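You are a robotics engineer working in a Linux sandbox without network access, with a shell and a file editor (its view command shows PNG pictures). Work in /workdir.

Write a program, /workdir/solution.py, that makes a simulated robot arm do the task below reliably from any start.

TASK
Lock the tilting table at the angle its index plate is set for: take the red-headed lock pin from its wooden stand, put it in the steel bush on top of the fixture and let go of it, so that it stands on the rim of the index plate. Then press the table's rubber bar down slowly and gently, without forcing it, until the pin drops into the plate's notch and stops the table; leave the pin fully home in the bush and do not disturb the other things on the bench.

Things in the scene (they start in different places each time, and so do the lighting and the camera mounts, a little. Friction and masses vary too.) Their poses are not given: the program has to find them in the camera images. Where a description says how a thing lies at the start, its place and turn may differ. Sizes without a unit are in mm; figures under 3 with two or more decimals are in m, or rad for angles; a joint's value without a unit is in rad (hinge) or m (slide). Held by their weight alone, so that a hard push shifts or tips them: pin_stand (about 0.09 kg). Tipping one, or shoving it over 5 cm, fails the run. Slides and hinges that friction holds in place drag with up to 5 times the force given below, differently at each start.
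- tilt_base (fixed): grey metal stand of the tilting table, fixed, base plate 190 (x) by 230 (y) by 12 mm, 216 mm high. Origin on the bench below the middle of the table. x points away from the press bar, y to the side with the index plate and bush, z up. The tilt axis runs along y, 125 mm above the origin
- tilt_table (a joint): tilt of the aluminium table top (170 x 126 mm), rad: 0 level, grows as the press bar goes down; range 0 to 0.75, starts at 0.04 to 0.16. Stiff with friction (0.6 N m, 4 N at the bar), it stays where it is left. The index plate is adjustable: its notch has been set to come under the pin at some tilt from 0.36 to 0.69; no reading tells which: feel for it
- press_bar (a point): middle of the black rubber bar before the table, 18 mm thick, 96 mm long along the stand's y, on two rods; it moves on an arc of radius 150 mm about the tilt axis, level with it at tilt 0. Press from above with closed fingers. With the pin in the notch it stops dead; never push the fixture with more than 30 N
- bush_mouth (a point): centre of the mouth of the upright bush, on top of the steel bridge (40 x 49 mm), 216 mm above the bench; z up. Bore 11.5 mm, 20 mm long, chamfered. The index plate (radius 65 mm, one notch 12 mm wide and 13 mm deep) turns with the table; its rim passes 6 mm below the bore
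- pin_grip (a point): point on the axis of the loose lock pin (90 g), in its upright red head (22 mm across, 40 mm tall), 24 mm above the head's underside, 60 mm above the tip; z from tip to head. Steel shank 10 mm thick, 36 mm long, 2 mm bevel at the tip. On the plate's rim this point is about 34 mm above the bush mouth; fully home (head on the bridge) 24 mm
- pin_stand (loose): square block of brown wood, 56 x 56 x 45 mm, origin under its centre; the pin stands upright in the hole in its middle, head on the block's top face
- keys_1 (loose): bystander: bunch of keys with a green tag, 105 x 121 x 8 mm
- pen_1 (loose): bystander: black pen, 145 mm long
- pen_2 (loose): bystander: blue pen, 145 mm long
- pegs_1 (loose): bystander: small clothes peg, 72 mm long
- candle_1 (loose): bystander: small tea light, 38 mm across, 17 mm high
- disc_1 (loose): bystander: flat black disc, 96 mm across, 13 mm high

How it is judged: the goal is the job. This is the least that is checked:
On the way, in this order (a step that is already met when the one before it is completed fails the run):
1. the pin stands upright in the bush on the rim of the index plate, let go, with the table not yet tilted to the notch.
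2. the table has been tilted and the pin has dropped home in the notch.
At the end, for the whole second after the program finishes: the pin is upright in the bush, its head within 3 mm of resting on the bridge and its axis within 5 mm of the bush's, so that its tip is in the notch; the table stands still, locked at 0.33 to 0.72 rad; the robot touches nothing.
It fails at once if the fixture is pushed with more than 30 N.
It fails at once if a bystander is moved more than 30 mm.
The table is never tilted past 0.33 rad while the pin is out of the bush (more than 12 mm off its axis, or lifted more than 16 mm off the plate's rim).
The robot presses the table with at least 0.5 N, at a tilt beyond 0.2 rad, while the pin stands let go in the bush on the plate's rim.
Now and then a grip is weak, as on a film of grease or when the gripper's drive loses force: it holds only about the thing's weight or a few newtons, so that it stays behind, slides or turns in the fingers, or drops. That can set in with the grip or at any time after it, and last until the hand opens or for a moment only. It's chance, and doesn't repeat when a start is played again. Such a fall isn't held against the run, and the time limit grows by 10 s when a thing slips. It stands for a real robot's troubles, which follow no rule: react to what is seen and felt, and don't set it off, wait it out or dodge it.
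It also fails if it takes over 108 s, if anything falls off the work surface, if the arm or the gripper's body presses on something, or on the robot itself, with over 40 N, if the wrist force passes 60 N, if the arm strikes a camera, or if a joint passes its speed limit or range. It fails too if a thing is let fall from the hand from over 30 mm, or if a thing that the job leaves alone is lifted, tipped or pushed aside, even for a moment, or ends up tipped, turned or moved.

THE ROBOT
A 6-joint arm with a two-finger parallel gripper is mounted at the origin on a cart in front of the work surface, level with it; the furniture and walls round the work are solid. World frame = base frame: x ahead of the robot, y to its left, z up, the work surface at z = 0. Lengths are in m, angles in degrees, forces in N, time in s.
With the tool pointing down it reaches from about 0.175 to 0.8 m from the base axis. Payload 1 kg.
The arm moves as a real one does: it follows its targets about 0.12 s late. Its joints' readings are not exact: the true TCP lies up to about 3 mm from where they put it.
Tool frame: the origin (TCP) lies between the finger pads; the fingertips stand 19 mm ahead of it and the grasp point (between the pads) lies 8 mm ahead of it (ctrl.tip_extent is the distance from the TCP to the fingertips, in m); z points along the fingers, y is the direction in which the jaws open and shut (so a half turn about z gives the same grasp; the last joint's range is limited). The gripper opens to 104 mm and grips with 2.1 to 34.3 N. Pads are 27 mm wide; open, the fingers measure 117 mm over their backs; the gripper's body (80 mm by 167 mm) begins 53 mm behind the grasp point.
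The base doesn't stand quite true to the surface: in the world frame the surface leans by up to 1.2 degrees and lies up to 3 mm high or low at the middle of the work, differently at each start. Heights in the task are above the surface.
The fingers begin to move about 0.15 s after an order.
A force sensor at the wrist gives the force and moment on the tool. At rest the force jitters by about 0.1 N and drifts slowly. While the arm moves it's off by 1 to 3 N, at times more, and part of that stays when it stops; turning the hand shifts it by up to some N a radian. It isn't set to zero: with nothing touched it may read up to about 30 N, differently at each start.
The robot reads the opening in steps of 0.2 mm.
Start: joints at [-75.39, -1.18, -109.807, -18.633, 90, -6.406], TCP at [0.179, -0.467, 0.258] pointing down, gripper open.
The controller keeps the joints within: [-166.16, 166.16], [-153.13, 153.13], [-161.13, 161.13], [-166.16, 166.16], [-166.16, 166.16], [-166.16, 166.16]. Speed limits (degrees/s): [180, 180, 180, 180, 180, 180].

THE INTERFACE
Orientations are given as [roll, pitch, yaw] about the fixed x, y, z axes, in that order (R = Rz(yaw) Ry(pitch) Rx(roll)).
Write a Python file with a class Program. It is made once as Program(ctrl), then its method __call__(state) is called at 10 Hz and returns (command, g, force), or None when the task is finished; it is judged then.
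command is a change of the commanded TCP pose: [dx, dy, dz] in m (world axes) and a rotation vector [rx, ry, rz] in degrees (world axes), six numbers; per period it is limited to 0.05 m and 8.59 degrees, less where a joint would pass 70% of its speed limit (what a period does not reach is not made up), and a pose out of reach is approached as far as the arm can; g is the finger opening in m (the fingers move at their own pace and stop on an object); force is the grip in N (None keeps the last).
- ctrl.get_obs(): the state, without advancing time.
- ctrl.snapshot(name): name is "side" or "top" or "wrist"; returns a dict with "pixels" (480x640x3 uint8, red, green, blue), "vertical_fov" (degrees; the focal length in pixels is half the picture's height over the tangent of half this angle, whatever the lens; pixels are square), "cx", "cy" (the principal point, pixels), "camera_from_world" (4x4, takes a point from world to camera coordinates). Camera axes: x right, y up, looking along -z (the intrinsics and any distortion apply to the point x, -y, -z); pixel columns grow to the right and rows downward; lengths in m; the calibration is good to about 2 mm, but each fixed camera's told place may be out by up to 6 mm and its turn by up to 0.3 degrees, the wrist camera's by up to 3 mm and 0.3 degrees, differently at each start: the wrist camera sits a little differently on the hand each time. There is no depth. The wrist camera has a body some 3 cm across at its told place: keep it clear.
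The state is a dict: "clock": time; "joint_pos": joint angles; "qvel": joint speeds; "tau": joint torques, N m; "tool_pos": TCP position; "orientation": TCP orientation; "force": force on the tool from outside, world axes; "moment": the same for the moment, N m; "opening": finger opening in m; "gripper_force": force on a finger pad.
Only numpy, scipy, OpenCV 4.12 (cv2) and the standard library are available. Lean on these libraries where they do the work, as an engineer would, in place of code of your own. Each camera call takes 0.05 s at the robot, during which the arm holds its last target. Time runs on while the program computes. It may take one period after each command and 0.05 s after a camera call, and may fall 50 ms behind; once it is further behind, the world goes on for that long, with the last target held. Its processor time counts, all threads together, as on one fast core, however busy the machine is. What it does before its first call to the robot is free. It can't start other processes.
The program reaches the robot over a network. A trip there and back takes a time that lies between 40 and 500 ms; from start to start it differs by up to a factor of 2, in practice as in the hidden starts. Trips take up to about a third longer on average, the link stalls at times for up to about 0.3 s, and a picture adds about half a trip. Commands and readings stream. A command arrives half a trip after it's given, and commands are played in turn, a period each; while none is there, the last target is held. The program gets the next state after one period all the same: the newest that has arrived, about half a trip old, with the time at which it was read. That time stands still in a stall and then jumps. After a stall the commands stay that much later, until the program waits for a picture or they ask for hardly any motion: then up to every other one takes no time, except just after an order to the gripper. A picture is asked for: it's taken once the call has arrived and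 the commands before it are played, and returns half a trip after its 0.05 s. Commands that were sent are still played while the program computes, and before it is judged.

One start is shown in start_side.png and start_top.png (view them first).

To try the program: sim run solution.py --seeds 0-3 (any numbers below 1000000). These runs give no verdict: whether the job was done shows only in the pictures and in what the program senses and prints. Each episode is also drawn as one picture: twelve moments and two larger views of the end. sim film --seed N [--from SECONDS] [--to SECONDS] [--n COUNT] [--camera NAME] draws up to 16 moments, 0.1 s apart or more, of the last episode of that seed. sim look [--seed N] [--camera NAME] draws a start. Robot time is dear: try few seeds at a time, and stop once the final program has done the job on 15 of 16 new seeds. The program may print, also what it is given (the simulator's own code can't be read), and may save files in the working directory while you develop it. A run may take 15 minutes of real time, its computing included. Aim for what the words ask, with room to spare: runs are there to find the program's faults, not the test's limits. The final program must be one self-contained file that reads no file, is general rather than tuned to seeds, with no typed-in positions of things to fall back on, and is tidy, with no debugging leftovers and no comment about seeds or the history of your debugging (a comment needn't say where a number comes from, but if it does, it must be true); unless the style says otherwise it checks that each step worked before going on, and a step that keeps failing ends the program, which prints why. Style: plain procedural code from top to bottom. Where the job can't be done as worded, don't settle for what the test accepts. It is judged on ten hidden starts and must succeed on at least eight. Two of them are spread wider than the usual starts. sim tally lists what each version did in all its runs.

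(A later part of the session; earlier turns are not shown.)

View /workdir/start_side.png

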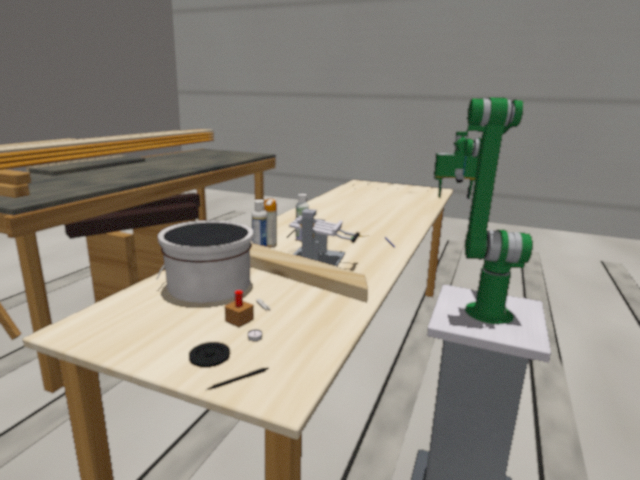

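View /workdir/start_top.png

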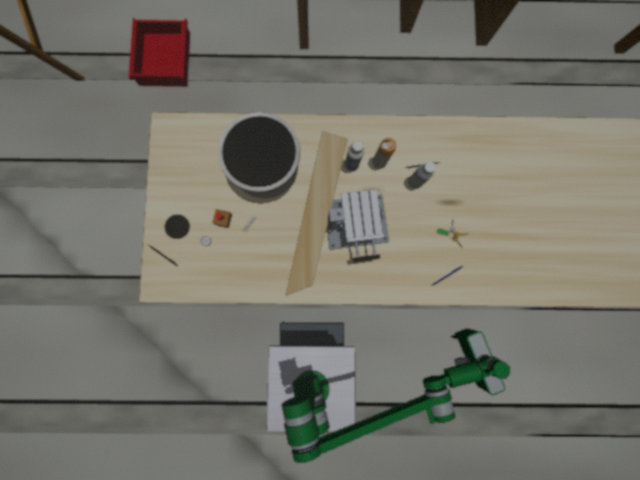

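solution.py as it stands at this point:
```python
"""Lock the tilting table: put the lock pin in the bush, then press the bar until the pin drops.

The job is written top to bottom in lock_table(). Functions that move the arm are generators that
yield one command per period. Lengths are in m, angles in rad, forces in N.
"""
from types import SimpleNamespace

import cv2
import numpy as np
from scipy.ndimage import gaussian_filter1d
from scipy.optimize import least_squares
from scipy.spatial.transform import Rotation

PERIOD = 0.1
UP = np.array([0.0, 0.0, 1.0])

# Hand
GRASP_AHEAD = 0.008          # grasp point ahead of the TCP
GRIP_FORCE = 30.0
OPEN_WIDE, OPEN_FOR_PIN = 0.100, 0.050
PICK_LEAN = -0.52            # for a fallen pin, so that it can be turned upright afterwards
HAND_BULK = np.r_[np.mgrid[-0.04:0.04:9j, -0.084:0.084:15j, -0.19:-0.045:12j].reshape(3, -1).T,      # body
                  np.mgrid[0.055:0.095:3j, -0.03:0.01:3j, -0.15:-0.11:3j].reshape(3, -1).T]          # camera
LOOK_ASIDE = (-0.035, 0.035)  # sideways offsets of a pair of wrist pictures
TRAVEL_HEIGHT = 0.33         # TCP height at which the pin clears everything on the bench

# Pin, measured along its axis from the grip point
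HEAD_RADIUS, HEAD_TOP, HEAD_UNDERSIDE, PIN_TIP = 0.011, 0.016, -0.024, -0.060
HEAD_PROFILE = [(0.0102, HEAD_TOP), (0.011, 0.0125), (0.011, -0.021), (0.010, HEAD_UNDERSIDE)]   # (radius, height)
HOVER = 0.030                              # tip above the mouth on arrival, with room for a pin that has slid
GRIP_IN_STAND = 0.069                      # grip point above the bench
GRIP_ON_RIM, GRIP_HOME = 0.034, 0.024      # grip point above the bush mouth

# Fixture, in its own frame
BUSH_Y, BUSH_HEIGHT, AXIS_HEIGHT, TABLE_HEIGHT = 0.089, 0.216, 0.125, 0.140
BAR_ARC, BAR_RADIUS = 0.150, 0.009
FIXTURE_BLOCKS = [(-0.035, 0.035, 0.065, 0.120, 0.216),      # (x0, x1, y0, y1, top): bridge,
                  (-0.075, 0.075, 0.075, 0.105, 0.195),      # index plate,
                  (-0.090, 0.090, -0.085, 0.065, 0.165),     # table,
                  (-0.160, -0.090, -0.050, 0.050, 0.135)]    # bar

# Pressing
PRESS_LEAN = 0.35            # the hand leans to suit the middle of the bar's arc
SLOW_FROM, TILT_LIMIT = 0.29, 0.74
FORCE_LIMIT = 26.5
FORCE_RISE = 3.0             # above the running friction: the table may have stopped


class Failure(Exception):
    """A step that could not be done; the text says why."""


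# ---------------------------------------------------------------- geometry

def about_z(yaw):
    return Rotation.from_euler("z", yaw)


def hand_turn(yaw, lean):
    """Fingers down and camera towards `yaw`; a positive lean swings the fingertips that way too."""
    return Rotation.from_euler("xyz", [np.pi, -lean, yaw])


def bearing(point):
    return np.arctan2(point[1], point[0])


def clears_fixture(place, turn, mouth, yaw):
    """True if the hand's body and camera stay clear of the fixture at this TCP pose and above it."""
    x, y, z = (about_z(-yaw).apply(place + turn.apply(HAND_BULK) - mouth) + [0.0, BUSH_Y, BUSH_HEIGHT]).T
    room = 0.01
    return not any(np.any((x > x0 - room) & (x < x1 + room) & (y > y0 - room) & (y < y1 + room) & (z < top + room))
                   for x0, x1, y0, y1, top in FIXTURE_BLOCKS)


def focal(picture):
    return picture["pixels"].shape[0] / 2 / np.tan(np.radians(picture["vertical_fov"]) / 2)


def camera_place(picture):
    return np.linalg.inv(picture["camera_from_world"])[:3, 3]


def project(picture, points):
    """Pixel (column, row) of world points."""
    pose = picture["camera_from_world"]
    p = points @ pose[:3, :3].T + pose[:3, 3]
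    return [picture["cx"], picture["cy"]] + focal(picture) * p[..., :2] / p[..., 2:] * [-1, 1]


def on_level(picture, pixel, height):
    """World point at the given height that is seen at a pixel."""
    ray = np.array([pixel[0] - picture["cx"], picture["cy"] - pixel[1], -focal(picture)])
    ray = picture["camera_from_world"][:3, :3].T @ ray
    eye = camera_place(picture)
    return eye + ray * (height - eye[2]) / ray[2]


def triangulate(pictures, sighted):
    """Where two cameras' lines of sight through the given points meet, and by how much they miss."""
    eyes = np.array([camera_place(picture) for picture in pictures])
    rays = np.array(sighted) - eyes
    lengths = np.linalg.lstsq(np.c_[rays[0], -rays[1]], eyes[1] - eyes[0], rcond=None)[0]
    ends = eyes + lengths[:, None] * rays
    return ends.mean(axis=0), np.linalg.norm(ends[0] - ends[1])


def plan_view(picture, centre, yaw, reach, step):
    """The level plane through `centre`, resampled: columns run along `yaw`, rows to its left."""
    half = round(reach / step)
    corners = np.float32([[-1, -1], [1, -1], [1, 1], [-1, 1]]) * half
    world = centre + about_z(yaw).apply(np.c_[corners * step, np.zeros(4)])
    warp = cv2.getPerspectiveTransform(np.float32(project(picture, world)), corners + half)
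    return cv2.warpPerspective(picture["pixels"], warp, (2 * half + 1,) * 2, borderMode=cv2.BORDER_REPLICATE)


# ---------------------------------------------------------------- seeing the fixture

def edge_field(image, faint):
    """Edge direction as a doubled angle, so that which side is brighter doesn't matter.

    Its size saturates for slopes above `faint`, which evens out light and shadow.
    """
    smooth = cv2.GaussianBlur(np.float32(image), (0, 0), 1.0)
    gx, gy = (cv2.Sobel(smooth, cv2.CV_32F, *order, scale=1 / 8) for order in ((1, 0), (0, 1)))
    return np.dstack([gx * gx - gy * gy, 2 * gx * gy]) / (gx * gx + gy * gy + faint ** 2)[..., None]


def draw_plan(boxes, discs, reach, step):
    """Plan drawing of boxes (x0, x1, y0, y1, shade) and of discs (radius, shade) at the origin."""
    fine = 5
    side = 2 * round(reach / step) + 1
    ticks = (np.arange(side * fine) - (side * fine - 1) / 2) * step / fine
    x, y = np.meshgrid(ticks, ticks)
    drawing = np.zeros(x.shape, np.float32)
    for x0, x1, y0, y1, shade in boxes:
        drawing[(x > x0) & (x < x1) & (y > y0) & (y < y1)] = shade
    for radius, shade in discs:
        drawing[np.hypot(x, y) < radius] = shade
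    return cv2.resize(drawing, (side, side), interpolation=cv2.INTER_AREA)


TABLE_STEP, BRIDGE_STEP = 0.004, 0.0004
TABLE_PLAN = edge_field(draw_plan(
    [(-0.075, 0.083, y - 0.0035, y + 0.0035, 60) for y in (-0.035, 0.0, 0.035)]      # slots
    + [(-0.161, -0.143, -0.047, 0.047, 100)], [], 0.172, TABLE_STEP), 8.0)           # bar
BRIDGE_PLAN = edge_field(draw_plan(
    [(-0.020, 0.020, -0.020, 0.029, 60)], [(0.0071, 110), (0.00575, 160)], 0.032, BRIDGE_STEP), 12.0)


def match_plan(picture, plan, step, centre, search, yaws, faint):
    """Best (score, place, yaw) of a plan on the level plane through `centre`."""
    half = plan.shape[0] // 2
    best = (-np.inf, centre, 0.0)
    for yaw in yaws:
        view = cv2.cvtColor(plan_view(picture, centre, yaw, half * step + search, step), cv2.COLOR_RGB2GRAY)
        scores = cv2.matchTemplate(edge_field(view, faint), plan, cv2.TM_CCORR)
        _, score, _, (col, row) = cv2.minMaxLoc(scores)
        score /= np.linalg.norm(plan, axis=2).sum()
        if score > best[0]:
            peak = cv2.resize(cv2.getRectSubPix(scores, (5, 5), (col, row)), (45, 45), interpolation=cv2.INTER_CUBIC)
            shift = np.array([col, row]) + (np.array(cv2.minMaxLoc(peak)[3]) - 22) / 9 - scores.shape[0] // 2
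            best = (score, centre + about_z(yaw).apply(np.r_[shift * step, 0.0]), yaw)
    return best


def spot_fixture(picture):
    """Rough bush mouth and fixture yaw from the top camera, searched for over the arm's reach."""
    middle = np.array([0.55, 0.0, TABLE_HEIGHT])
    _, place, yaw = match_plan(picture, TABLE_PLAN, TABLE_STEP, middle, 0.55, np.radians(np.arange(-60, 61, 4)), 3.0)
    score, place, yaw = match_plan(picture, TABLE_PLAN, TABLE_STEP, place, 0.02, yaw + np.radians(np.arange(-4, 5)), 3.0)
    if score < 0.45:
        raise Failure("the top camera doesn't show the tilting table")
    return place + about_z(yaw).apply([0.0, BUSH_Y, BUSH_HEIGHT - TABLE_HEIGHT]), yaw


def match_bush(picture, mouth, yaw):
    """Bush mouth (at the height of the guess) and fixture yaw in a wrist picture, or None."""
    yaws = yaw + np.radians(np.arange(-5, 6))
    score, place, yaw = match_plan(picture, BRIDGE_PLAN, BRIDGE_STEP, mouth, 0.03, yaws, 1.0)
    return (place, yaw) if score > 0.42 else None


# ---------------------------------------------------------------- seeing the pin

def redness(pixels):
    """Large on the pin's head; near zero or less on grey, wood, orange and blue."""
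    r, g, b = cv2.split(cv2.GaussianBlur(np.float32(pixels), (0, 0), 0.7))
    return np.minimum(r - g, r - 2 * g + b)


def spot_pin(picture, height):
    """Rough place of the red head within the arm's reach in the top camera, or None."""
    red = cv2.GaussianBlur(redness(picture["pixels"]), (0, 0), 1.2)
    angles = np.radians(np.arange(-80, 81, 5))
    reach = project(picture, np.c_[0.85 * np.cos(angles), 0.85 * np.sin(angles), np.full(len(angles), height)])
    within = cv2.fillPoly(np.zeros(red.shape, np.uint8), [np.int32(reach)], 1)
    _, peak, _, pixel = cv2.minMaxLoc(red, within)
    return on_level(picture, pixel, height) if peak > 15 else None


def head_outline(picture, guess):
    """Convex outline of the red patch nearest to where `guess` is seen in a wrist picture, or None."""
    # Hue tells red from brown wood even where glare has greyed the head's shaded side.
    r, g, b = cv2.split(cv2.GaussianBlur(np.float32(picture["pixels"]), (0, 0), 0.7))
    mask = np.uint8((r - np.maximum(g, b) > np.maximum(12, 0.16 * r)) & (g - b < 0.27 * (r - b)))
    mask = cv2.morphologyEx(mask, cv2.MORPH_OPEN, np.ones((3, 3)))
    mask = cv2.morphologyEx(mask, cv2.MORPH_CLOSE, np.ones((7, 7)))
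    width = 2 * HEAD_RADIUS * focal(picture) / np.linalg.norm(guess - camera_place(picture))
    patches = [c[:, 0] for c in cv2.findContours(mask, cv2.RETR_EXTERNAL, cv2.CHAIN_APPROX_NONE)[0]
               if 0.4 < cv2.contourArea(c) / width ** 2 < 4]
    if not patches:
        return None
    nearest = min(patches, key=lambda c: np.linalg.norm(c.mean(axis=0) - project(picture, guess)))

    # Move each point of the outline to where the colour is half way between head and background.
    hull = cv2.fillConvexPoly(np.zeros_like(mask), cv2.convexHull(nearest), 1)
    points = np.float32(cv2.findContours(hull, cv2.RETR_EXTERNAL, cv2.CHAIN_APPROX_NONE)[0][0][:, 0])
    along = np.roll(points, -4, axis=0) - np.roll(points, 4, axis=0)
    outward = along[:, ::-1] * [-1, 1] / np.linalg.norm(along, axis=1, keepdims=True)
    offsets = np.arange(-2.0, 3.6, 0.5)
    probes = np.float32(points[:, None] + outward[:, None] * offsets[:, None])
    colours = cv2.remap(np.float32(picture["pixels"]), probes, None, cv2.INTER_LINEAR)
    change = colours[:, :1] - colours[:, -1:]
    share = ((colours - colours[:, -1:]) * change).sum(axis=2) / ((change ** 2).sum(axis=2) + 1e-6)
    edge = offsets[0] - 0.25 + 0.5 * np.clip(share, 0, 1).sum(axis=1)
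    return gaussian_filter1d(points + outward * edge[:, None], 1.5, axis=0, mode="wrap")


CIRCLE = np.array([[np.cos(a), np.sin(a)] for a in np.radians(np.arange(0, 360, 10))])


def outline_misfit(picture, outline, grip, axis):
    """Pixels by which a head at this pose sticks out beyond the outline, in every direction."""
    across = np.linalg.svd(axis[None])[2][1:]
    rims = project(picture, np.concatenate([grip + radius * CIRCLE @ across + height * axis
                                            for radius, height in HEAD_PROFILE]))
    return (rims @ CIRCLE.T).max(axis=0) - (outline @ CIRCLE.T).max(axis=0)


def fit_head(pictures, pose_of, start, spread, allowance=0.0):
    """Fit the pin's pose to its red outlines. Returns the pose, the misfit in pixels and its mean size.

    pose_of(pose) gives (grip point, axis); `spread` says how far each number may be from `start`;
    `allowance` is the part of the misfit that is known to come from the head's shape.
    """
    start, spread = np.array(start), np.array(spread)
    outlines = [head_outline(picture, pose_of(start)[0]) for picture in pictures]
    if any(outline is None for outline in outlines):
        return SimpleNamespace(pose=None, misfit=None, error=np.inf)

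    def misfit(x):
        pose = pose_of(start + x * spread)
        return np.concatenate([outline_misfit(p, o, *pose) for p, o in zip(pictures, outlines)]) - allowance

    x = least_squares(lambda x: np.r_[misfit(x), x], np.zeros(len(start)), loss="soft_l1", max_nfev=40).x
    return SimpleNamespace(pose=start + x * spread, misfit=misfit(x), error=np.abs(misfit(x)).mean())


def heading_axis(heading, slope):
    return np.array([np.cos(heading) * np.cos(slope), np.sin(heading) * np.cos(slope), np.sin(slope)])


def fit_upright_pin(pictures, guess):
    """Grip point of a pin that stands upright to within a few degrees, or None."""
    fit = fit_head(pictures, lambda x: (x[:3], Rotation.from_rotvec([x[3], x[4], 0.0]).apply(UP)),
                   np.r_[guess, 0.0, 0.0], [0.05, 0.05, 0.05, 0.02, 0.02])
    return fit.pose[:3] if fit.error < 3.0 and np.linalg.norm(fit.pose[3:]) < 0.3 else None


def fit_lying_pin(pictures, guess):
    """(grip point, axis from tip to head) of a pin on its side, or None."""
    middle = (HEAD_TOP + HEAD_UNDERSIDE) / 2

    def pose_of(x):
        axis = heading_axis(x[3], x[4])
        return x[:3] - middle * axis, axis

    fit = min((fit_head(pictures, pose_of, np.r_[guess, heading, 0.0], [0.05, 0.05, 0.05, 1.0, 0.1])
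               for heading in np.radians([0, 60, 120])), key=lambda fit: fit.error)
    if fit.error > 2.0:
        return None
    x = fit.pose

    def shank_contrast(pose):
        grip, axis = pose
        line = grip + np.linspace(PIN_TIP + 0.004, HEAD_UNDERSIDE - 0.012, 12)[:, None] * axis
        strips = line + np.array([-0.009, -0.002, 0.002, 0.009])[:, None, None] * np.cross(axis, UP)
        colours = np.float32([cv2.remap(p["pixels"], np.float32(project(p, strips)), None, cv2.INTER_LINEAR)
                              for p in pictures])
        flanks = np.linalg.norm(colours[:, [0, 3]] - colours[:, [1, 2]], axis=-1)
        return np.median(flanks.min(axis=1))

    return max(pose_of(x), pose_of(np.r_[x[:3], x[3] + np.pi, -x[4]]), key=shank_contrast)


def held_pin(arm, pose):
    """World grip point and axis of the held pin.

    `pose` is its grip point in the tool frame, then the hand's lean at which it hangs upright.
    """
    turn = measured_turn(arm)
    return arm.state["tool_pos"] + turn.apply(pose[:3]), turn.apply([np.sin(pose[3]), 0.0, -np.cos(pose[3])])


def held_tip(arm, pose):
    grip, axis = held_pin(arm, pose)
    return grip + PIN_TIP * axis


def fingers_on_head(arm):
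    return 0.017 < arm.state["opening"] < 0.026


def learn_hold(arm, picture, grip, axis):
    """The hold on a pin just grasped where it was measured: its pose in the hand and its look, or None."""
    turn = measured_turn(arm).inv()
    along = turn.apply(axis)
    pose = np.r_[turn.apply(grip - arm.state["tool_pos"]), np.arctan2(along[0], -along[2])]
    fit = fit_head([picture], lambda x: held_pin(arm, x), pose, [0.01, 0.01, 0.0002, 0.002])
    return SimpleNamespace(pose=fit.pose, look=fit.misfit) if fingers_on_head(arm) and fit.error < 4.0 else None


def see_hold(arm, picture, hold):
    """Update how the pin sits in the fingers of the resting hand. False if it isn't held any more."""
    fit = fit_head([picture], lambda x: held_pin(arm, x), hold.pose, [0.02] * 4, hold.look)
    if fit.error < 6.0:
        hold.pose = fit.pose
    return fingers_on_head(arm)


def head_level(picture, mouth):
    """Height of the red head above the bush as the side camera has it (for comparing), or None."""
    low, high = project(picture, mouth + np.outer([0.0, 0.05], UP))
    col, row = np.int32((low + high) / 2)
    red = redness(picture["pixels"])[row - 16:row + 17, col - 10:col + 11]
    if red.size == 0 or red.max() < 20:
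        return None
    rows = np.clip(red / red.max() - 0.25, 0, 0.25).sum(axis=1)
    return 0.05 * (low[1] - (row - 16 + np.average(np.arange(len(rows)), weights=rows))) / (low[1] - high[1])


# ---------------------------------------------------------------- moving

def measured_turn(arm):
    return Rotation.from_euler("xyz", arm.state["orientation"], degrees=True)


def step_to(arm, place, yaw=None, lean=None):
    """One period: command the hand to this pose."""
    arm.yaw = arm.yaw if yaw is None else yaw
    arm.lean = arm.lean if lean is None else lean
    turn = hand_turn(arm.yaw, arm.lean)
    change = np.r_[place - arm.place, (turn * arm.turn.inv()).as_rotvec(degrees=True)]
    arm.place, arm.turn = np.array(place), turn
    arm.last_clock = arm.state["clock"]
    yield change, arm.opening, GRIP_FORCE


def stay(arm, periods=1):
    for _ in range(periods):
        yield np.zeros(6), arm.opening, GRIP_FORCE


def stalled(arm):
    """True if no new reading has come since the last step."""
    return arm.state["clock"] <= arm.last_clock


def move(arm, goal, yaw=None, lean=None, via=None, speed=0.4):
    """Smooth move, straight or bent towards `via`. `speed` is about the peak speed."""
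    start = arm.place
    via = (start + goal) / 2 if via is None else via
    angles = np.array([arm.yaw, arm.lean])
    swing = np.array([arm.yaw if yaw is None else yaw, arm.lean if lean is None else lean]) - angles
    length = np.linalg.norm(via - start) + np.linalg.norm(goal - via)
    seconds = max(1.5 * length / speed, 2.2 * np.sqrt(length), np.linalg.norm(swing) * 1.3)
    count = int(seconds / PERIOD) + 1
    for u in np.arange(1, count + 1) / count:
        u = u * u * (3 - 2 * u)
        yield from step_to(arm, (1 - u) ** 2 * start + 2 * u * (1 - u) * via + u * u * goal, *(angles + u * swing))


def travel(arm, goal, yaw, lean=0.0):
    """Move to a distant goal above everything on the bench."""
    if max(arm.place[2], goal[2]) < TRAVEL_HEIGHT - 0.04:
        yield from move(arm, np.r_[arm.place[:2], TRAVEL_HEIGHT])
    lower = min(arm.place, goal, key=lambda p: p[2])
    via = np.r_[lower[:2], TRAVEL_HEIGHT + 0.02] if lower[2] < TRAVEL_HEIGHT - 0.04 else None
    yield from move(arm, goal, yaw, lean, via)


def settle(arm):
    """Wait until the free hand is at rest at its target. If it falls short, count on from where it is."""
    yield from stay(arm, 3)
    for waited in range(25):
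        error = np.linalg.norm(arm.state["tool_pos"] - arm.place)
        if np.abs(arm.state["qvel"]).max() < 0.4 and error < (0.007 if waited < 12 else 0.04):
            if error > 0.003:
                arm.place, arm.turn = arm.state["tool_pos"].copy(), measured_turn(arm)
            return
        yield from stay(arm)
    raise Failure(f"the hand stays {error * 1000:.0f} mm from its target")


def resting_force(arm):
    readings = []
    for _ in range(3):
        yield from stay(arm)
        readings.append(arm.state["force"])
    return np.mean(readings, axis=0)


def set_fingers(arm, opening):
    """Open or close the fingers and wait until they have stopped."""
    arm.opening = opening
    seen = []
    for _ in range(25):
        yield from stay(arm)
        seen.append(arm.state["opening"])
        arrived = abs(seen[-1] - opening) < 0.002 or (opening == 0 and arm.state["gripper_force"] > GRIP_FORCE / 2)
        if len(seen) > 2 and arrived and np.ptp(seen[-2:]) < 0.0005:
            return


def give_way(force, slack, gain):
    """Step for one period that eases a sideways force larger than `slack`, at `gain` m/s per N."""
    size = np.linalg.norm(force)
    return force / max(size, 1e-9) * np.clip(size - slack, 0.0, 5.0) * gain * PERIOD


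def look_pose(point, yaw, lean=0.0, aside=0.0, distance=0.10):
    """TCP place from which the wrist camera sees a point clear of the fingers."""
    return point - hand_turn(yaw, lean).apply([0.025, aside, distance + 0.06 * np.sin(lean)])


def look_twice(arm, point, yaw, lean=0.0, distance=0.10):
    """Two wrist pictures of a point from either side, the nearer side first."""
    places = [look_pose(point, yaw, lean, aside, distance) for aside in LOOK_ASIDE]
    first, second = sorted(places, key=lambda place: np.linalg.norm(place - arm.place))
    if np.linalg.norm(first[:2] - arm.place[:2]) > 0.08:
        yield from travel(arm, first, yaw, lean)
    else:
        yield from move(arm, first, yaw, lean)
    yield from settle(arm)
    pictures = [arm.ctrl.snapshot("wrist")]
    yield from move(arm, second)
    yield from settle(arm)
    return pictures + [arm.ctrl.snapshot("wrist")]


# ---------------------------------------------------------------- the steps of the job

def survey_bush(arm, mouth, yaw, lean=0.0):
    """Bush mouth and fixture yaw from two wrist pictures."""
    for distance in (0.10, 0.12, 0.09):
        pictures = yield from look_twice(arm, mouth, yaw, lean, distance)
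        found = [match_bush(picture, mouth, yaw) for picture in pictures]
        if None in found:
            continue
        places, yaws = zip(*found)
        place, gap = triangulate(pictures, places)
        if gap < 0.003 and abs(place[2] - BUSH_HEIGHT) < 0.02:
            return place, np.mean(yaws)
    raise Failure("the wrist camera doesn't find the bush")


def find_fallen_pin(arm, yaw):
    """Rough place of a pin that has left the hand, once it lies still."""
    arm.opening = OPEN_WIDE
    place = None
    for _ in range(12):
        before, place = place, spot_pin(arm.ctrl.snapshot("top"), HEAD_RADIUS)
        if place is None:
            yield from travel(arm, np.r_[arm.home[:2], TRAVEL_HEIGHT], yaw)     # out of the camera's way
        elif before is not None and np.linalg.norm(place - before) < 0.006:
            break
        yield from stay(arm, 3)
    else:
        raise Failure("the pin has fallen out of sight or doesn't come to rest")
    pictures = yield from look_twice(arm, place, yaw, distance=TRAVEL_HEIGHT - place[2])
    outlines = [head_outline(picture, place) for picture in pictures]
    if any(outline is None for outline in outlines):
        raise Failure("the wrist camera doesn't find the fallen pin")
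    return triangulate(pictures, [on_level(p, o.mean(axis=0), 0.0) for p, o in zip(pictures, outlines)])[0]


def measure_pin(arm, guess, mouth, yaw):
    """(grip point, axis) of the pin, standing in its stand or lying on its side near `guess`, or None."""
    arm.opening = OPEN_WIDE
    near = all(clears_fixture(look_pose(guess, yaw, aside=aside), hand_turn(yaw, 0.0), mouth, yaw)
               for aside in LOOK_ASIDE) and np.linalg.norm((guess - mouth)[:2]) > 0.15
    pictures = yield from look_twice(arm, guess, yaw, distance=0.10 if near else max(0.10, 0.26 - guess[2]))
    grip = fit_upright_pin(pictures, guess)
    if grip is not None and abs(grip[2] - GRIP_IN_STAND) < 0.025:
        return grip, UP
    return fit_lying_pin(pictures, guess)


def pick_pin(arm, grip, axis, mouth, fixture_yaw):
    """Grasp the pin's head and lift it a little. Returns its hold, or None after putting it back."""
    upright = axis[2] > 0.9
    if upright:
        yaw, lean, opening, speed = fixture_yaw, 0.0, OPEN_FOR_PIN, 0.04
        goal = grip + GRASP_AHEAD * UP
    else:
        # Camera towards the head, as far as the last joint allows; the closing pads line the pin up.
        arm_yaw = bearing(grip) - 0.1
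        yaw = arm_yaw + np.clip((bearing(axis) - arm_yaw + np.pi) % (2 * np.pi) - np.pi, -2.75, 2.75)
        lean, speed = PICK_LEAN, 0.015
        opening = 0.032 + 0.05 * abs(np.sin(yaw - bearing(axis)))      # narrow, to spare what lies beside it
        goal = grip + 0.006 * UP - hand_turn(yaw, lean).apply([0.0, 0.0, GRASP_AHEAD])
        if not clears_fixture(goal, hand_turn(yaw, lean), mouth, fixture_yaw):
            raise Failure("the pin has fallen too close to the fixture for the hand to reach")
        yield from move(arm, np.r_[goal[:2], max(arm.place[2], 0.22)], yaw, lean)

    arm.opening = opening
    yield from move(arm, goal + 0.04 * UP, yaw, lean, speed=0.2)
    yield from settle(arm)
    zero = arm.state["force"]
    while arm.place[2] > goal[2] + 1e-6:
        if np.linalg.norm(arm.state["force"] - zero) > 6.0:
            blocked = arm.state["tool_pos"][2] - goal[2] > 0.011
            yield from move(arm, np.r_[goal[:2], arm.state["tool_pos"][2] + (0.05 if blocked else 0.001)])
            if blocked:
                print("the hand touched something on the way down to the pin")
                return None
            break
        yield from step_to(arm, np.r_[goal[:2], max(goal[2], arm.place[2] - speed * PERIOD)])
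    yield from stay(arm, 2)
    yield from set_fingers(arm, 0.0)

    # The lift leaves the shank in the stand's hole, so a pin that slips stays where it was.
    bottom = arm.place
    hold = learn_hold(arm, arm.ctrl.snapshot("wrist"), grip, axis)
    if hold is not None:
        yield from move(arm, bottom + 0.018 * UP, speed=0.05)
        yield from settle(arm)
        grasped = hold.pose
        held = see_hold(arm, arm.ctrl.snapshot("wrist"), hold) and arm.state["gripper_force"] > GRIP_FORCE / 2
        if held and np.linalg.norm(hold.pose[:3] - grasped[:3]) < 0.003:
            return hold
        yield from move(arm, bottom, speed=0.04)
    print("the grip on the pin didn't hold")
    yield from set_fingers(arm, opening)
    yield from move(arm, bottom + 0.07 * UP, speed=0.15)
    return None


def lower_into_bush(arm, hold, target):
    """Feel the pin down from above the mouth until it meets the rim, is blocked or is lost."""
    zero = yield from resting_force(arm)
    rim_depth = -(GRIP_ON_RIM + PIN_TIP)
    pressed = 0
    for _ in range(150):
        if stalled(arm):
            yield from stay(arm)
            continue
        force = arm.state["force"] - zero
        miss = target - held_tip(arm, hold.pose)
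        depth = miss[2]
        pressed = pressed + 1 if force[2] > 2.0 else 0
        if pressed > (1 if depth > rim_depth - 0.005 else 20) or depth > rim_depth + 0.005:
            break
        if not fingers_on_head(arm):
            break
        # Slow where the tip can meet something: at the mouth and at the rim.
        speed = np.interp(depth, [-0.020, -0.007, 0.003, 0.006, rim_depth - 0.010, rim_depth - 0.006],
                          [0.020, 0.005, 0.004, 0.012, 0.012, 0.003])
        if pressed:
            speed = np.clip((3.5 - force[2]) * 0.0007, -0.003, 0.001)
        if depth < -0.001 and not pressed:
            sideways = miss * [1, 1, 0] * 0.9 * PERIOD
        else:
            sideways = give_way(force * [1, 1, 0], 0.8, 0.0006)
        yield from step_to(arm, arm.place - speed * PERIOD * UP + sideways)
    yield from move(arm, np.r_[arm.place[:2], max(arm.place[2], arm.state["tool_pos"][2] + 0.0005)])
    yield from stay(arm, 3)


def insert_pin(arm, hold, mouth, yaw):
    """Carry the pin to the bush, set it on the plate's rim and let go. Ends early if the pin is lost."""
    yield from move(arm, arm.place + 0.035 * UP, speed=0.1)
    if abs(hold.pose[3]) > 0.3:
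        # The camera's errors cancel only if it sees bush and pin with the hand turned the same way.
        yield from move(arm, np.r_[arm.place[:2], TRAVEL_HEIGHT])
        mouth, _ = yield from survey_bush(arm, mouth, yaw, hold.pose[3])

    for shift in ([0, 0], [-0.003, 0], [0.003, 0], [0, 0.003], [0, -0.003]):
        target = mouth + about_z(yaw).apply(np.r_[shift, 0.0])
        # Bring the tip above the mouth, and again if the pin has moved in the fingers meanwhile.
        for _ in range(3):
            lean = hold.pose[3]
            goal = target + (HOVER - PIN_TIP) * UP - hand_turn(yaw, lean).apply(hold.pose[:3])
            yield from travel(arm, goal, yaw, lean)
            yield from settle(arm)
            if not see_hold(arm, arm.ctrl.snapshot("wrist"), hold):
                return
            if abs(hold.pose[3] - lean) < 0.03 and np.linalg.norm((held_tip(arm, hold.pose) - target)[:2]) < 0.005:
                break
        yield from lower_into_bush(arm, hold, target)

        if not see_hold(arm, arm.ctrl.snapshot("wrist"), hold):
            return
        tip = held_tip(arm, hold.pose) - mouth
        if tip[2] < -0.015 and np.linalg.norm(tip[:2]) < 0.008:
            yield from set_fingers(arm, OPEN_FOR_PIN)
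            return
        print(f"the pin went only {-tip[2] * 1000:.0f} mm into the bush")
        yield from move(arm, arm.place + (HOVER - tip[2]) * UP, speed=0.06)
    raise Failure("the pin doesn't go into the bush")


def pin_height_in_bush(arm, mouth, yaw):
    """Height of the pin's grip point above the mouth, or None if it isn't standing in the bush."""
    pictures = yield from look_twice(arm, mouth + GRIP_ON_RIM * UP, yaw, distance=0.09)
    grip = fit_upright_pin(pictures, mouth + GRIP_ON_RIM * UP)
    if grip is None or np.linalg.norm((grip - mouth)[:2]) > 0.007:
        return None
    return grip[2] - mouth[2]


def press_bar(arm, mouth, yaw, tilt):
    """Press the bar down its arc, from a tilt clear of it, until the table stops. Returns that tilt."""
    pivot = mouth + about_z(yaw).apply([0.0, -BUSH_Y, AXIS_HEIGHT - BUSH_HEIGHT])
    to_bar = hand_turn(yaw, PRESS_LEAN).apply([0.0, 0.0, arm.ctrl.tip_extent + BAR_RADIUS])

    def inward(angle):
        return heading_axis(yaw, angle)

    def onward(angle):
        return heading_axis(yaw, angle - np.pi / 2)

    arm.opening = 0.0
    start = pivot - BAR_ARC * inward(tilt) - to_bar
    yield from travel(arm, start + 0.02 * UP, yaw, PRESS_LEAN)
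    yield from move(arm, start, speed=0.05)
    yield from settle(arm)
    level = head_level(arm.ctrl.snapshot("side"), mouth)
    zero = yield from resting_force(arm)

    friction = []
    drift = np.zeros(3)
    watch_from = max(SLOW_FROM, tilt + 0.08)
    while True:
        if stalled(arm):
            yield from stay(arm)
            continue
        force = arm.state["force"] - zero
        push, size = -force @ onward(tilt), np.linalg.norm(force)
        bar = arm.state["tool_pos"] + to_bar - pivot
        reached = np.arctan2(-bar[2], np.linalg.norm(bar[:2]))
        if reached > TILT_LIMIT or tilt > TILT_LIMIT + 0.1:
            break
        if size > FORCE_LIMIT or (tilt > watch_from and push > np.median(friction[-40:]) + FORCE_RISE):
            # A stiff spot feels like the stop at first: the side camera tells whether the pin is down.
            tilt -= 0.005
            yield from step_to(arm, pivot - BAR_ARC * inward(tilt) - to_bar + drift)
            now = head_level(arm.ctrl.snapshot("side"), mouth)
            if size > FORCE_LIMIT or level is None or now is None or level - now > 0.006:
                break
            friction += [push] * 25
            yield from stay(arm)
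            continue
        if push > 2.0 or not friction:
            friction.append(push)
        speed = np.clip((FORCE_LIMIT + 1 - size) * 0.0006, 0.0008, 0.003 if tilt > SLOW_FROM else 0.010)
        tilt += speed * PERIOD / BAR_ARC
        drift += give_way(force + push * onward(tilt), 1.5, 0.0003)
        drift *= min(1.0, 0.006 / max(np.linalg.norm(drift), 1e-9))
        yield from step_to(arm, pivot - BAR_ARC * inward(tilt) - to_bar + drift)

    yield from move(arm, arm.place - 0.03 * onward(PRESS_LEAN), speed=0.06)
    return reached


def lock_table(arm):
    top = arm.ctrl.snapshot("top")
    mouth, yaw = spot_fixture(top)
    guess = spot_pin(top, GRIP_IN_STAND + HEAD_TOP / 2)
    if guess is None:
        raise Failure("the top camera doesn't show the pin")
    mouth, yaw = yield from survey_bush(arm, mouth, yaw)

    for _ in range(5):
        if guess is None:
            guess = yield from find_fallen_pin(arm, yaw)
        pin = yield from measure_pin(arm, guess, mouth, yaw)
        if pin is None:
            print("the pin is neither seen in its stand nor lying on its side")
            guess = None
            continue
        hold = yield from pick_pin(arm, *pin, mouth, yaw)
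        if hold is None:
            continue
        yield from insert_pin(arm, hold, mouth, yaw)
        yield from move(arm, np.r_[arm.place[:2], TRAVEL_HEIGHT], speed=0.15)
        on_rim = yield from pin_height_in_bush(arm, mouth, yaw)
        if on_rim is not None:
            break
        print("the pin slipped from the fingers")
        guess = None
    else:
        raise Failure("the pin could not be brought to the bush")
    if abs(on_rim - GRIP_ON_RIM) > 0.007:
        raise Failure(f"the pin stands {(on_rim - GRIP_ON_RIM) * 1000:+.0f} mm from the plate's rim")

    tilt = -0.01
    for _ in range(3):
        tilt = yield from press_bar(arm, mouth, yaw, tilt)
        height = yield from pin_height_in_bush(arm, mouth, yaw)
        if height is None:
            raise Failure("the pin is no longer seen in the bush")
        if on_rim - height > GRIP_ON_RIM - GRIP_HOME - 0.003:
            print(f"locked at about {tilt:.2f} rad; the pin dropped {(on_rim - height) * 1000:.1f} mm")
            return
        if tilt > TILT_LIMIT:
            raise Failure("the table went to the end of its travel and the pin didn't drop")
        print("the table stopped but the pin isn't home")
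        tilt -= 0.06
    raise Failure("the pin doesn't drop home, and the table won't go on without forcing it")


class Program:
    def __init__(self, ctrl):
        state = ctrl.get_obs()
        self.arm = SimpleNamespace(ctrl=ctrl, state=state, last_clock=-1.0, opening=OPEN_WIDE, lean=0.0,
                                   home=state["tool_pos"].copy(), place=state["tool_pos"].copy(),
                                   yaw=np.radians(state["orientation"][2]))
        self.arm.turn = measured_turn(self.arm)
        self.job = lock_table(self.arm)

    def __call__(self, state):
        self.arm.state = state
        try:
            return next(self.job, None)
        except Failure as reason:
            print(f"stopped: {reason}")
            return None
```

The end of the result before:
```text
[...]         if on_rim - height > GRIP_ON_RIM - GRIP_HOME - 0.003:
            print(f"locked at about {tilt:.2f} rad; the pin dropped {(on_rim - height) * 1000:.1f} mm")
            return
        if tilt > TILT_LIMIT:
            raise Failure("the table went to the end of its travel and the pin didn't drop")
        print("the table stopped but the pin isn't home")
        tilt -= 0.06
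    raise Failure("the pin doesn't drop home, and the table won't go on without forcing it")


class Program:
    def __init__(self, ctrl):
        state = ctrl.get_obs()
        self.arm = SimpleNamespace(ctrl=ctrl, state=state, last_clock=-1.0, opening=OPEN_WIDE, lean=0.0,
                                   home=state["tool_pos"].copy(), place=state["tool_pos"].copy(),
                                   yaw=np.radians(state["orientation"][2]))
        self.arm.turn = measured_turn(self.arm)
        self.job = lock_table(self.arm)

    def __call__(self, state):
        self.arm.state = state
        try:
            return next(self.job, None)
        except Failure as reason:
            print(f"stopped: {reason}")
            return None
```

```bash
cd /workdir; python3 - <<'E'
s=open('solution.py').read()
def sub(a,b):
    global s
    assert a in s,a
    s=s.replace(a,b)
def rep(a,b,new):
    global s
    i=s.index(a);j=s.index(b,i);s=s[:i]+new+s[j:]
rep("# Hand\n","class Failure",'''# Hand, in the tool frame
GRASP_AHEAD = 0.008
HAND_BULK = np.r_[np.mgrid[-0.04:0.04:9j, -0.084:0.084:15j, -0.19:-0.045:12j].reshape(3, -1).T,     # body
                  np.mgrid[0.055:0.095:3j, -0.03:0.01:3j, -0.15:-0.11:3j].reshape(3, -1).T]         # camera

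# Pin, measured along its axis from the grip point
HEAD_RADIUS, HEAD_TOP, HEAD_UNDERSIDE, PIN_TIP = 0.011, 0.016, -0.024, -0.060
HEAD_PROFILE = [(0.0102, HEAD_TOP), (0.011, 0.0125), (0.011, -0.021), (0.010, HEAD_UNDERSIDE)]   # radius, height
GRIP_IN_STAND = 0.069                      # grip point above the bench
GRIP_ON_RIM, GRIP_HOME = 0.034, 0.024      # grip point above the bush mouth

# Fixture, in its own frame
BUSH_Y, BUSH_HEIGHT, AXIS_HEIGHT, TABLE_HEIGHT = 0.089, 0.216, 0.125, 0.140
BAR_ARC, BAR_RADIUS = 0.150, 0.009
FIXTURE_BLOCKS = [(-0.035, 0.035, 0.065, 0.120, 0.216),      # (x0, x1, y0, y1, top): bridge,
                  (-0.075, 0.075, 0.075, 0.105, 0.195),      # index plate,
                  (-0.090, 0.090, -0.085, 0.065, 0.165),     # table,
                  (-0.160, -0.090, -0.050, 0.050, 0.135)]    # bar

# Handling the pin
GRIP_FORCE = 30.0
OPEN_WIDE, OPEN_FOR_PIN = 0.100, 0.050
LOOK_ASIDE = (-0.035, 0.035)    # sideways offsets of a pair of wrist pictures
TRAVEL_HEIGHT = 0.33            # TCP height at which the pin clears everything on the bench
HOVER = 0.030                   # tip above the mouth on arrival, with room for a pin that has slid
PICK_LEAN = -0.52               # for a fallen pin, so that it can be turned upright afterwards

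# Pressing the bar
PRESS_LEAN = 0.35               # the hand leans to suit the middle of the bar's arc
CLEAR_TILT, SLOW_FROM, TILT_LIMIT = -0.03, 0.29, 0.74
FORCE_LIMIT = 26.5
FORCE_RISE = 3.0                # above the running friction: the table may have stopped


''')
sub("tilt = -0.01","tilt = CLEAR_TILT")
sub('''    _, place, yaw = match_plan(picture, TABLE_PLAN, TABLE_STEP, middle, 0.55, np.radians(np.arange(-60, 61, 4)), 3.0)
    score, place, yaw = match_plan(picture, TABLE_PLAN, TABLE_STEP, place, 0.02, yaw + np.radians(np.arange(-4, 5)), 3.0)
''','''    coarse, fine = np.radians(np.arange(-60, 61, 4)), np.radians(np.arange(-4, 5))
    _, place, yaw = match_plan(picture, TABLE_PLAN, TABLE_STEP, middle, 0.55, coarse, 3.0)
    score, place, yaw = match_plan(picture, TABLE_PLAN, TABLE_STEP, place, 0.02, yaw + fine, 3.0)
''')
sub("def learn_hold(arm, picture, grip, axis):",'''def wrist_picture(arm):
    """A wrist picture, with the arm's state brought up to the same moment."""
    picture = arm.ctrl.snapshot("wrist")
    arm.state = arm.ctrl.get_obs()
    return picture


def learn_hold(arm, grip, axis):''')
sub("    turn = measured_turn(arm).inv()\n","    picture = wrist_picture(arm)\n    turn = measured_turn(arm).inv()\n")
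sub("def see_hold(arm, picture, hold):","def see_hold(arm, hold):")
sub("    fit = fit_head([picture], lambda x: held_pin(arm, x), hold.pose","    fit = fit_head([wrist_picture(arm)], lambda x: held_pin(arm, x), hold.pose")
sub('_hold(arm, arm.ctrl.snapshot("wrist"), ','_hold(arm, ')
sub("    upright = axis[2] > 0.9\n    if upright:\n","    if axis[2] > 0.9:\n")
sub('''        if pin is None:
            print("the pin is neither seen in its stand nor lying on its side")''','''        if pin is None:
            print("the pin is seen neither in its stand nor lying on its side")''')
open('solution.py','w').write(s)
E
awk 'length>120' solution.py; python3 -m pyflakes solution.py 2>/dev/null
cat > inj2.py <<'E'

_Q=Program
class Program(_Q):
    n=0;m=0
    def __call__(s,st):
        r=_Q.__call__(s,st)
        if r is not None and G['ph']=='pick_pin' and st['gripper_force']>20 and r[0][2]>0 or 0<s.m<3:
            s.m+=1
            if s.m<=3: print('INJECT lift'); r=(r[0],0.026,r[2])
        if r is not None and G['ph']=='lower_into_bush':
            s.n+=1
            if 6<=s.n<9: print('INJECT',st['tool_pos']); r=(r[0],0.026,r[2])
        return r
E
cat solution.py dbg.py inj2.py > t.py; sim run t.py --seeds 15 | grep -v '^ *match'
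```

```text
seed 15: ran (67.73 s, 0.32 s of it while the program computed)
  peaks (forces smoothed over 0.04 s; joint_speed as a share of its limit): {'wrist_N': 26.69, 'joint_speed': 0.53}
  printed:
    tag 3706
    4.7 survey_bush (array([ 0.6592, -0.0658,  0.2161]), np.float64(-0.2792526803190927))
         fit [454.4199 239.314   72.9218  15.8056  -6.4324] 0.47
         fit [-0.1396 -2.2332  7.5553  0.3956] 0.46
    INJECT lift
    INJECT lift
    INJECT lift
         fit [ 0.5993 -2.2724 18.716   6.6601] 0.25
    the grip on the pin didn't hold
    15.6 pick_pin None
         fit [454.2401 239.6674  73.0627  16.2448 -10.3528] 0.52
         fit [-0.1782 -2.2127  7.5697  0.4146] 0.54
         fit [-0.0007 -2.2604  7.3328 -0.0214] 0.29
    22.8 pick_pin [-0.     -0.0023  0.0073 -0.    ]
         fit [-0.4205 -2.3398  8.0339 -0.3502] 0.23
    INJECT [ 0.6587 -0.0685  0.313 ]
    INJECT [ 0.6592 -0.0688  0.313 ]
    INJECT [ 0.6591 -0.0689  0.3106]
    28.6 lower_into_bush None
          tip [-0.7666 -0.6624 13.5907] maxF before rim [0.069  0.1242 0.1134] end [-0.3384 -0.1519  0.6489]
         fit [  6.3846   0.7593  39.7404 168.5171] 4.18
    28.8 insert_pin None
         fit [658.4993 -69.8456 250.9598  96.9065 -24.0624] 0.54
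    31.9 pin_height_in_bush 0.034889263594472586
         head_level 0.026640312408252112 34.5
         head_level 0.026113637187437016 49.4
         head_level 0.015995145150314777 61.9
    62.9 press_bar 0.7055103259679791
         fit [661.4402 -66.9242 241.9308  36.205   68.2059] 0.53
    66.2 pin_height_in_bush 0.025860269023587706
    locked at about 0.71 rad; the pin dropped 9.0 mm
seed 15 drawn, picture: /workdir/pics/film_32_15.png
1 run
```

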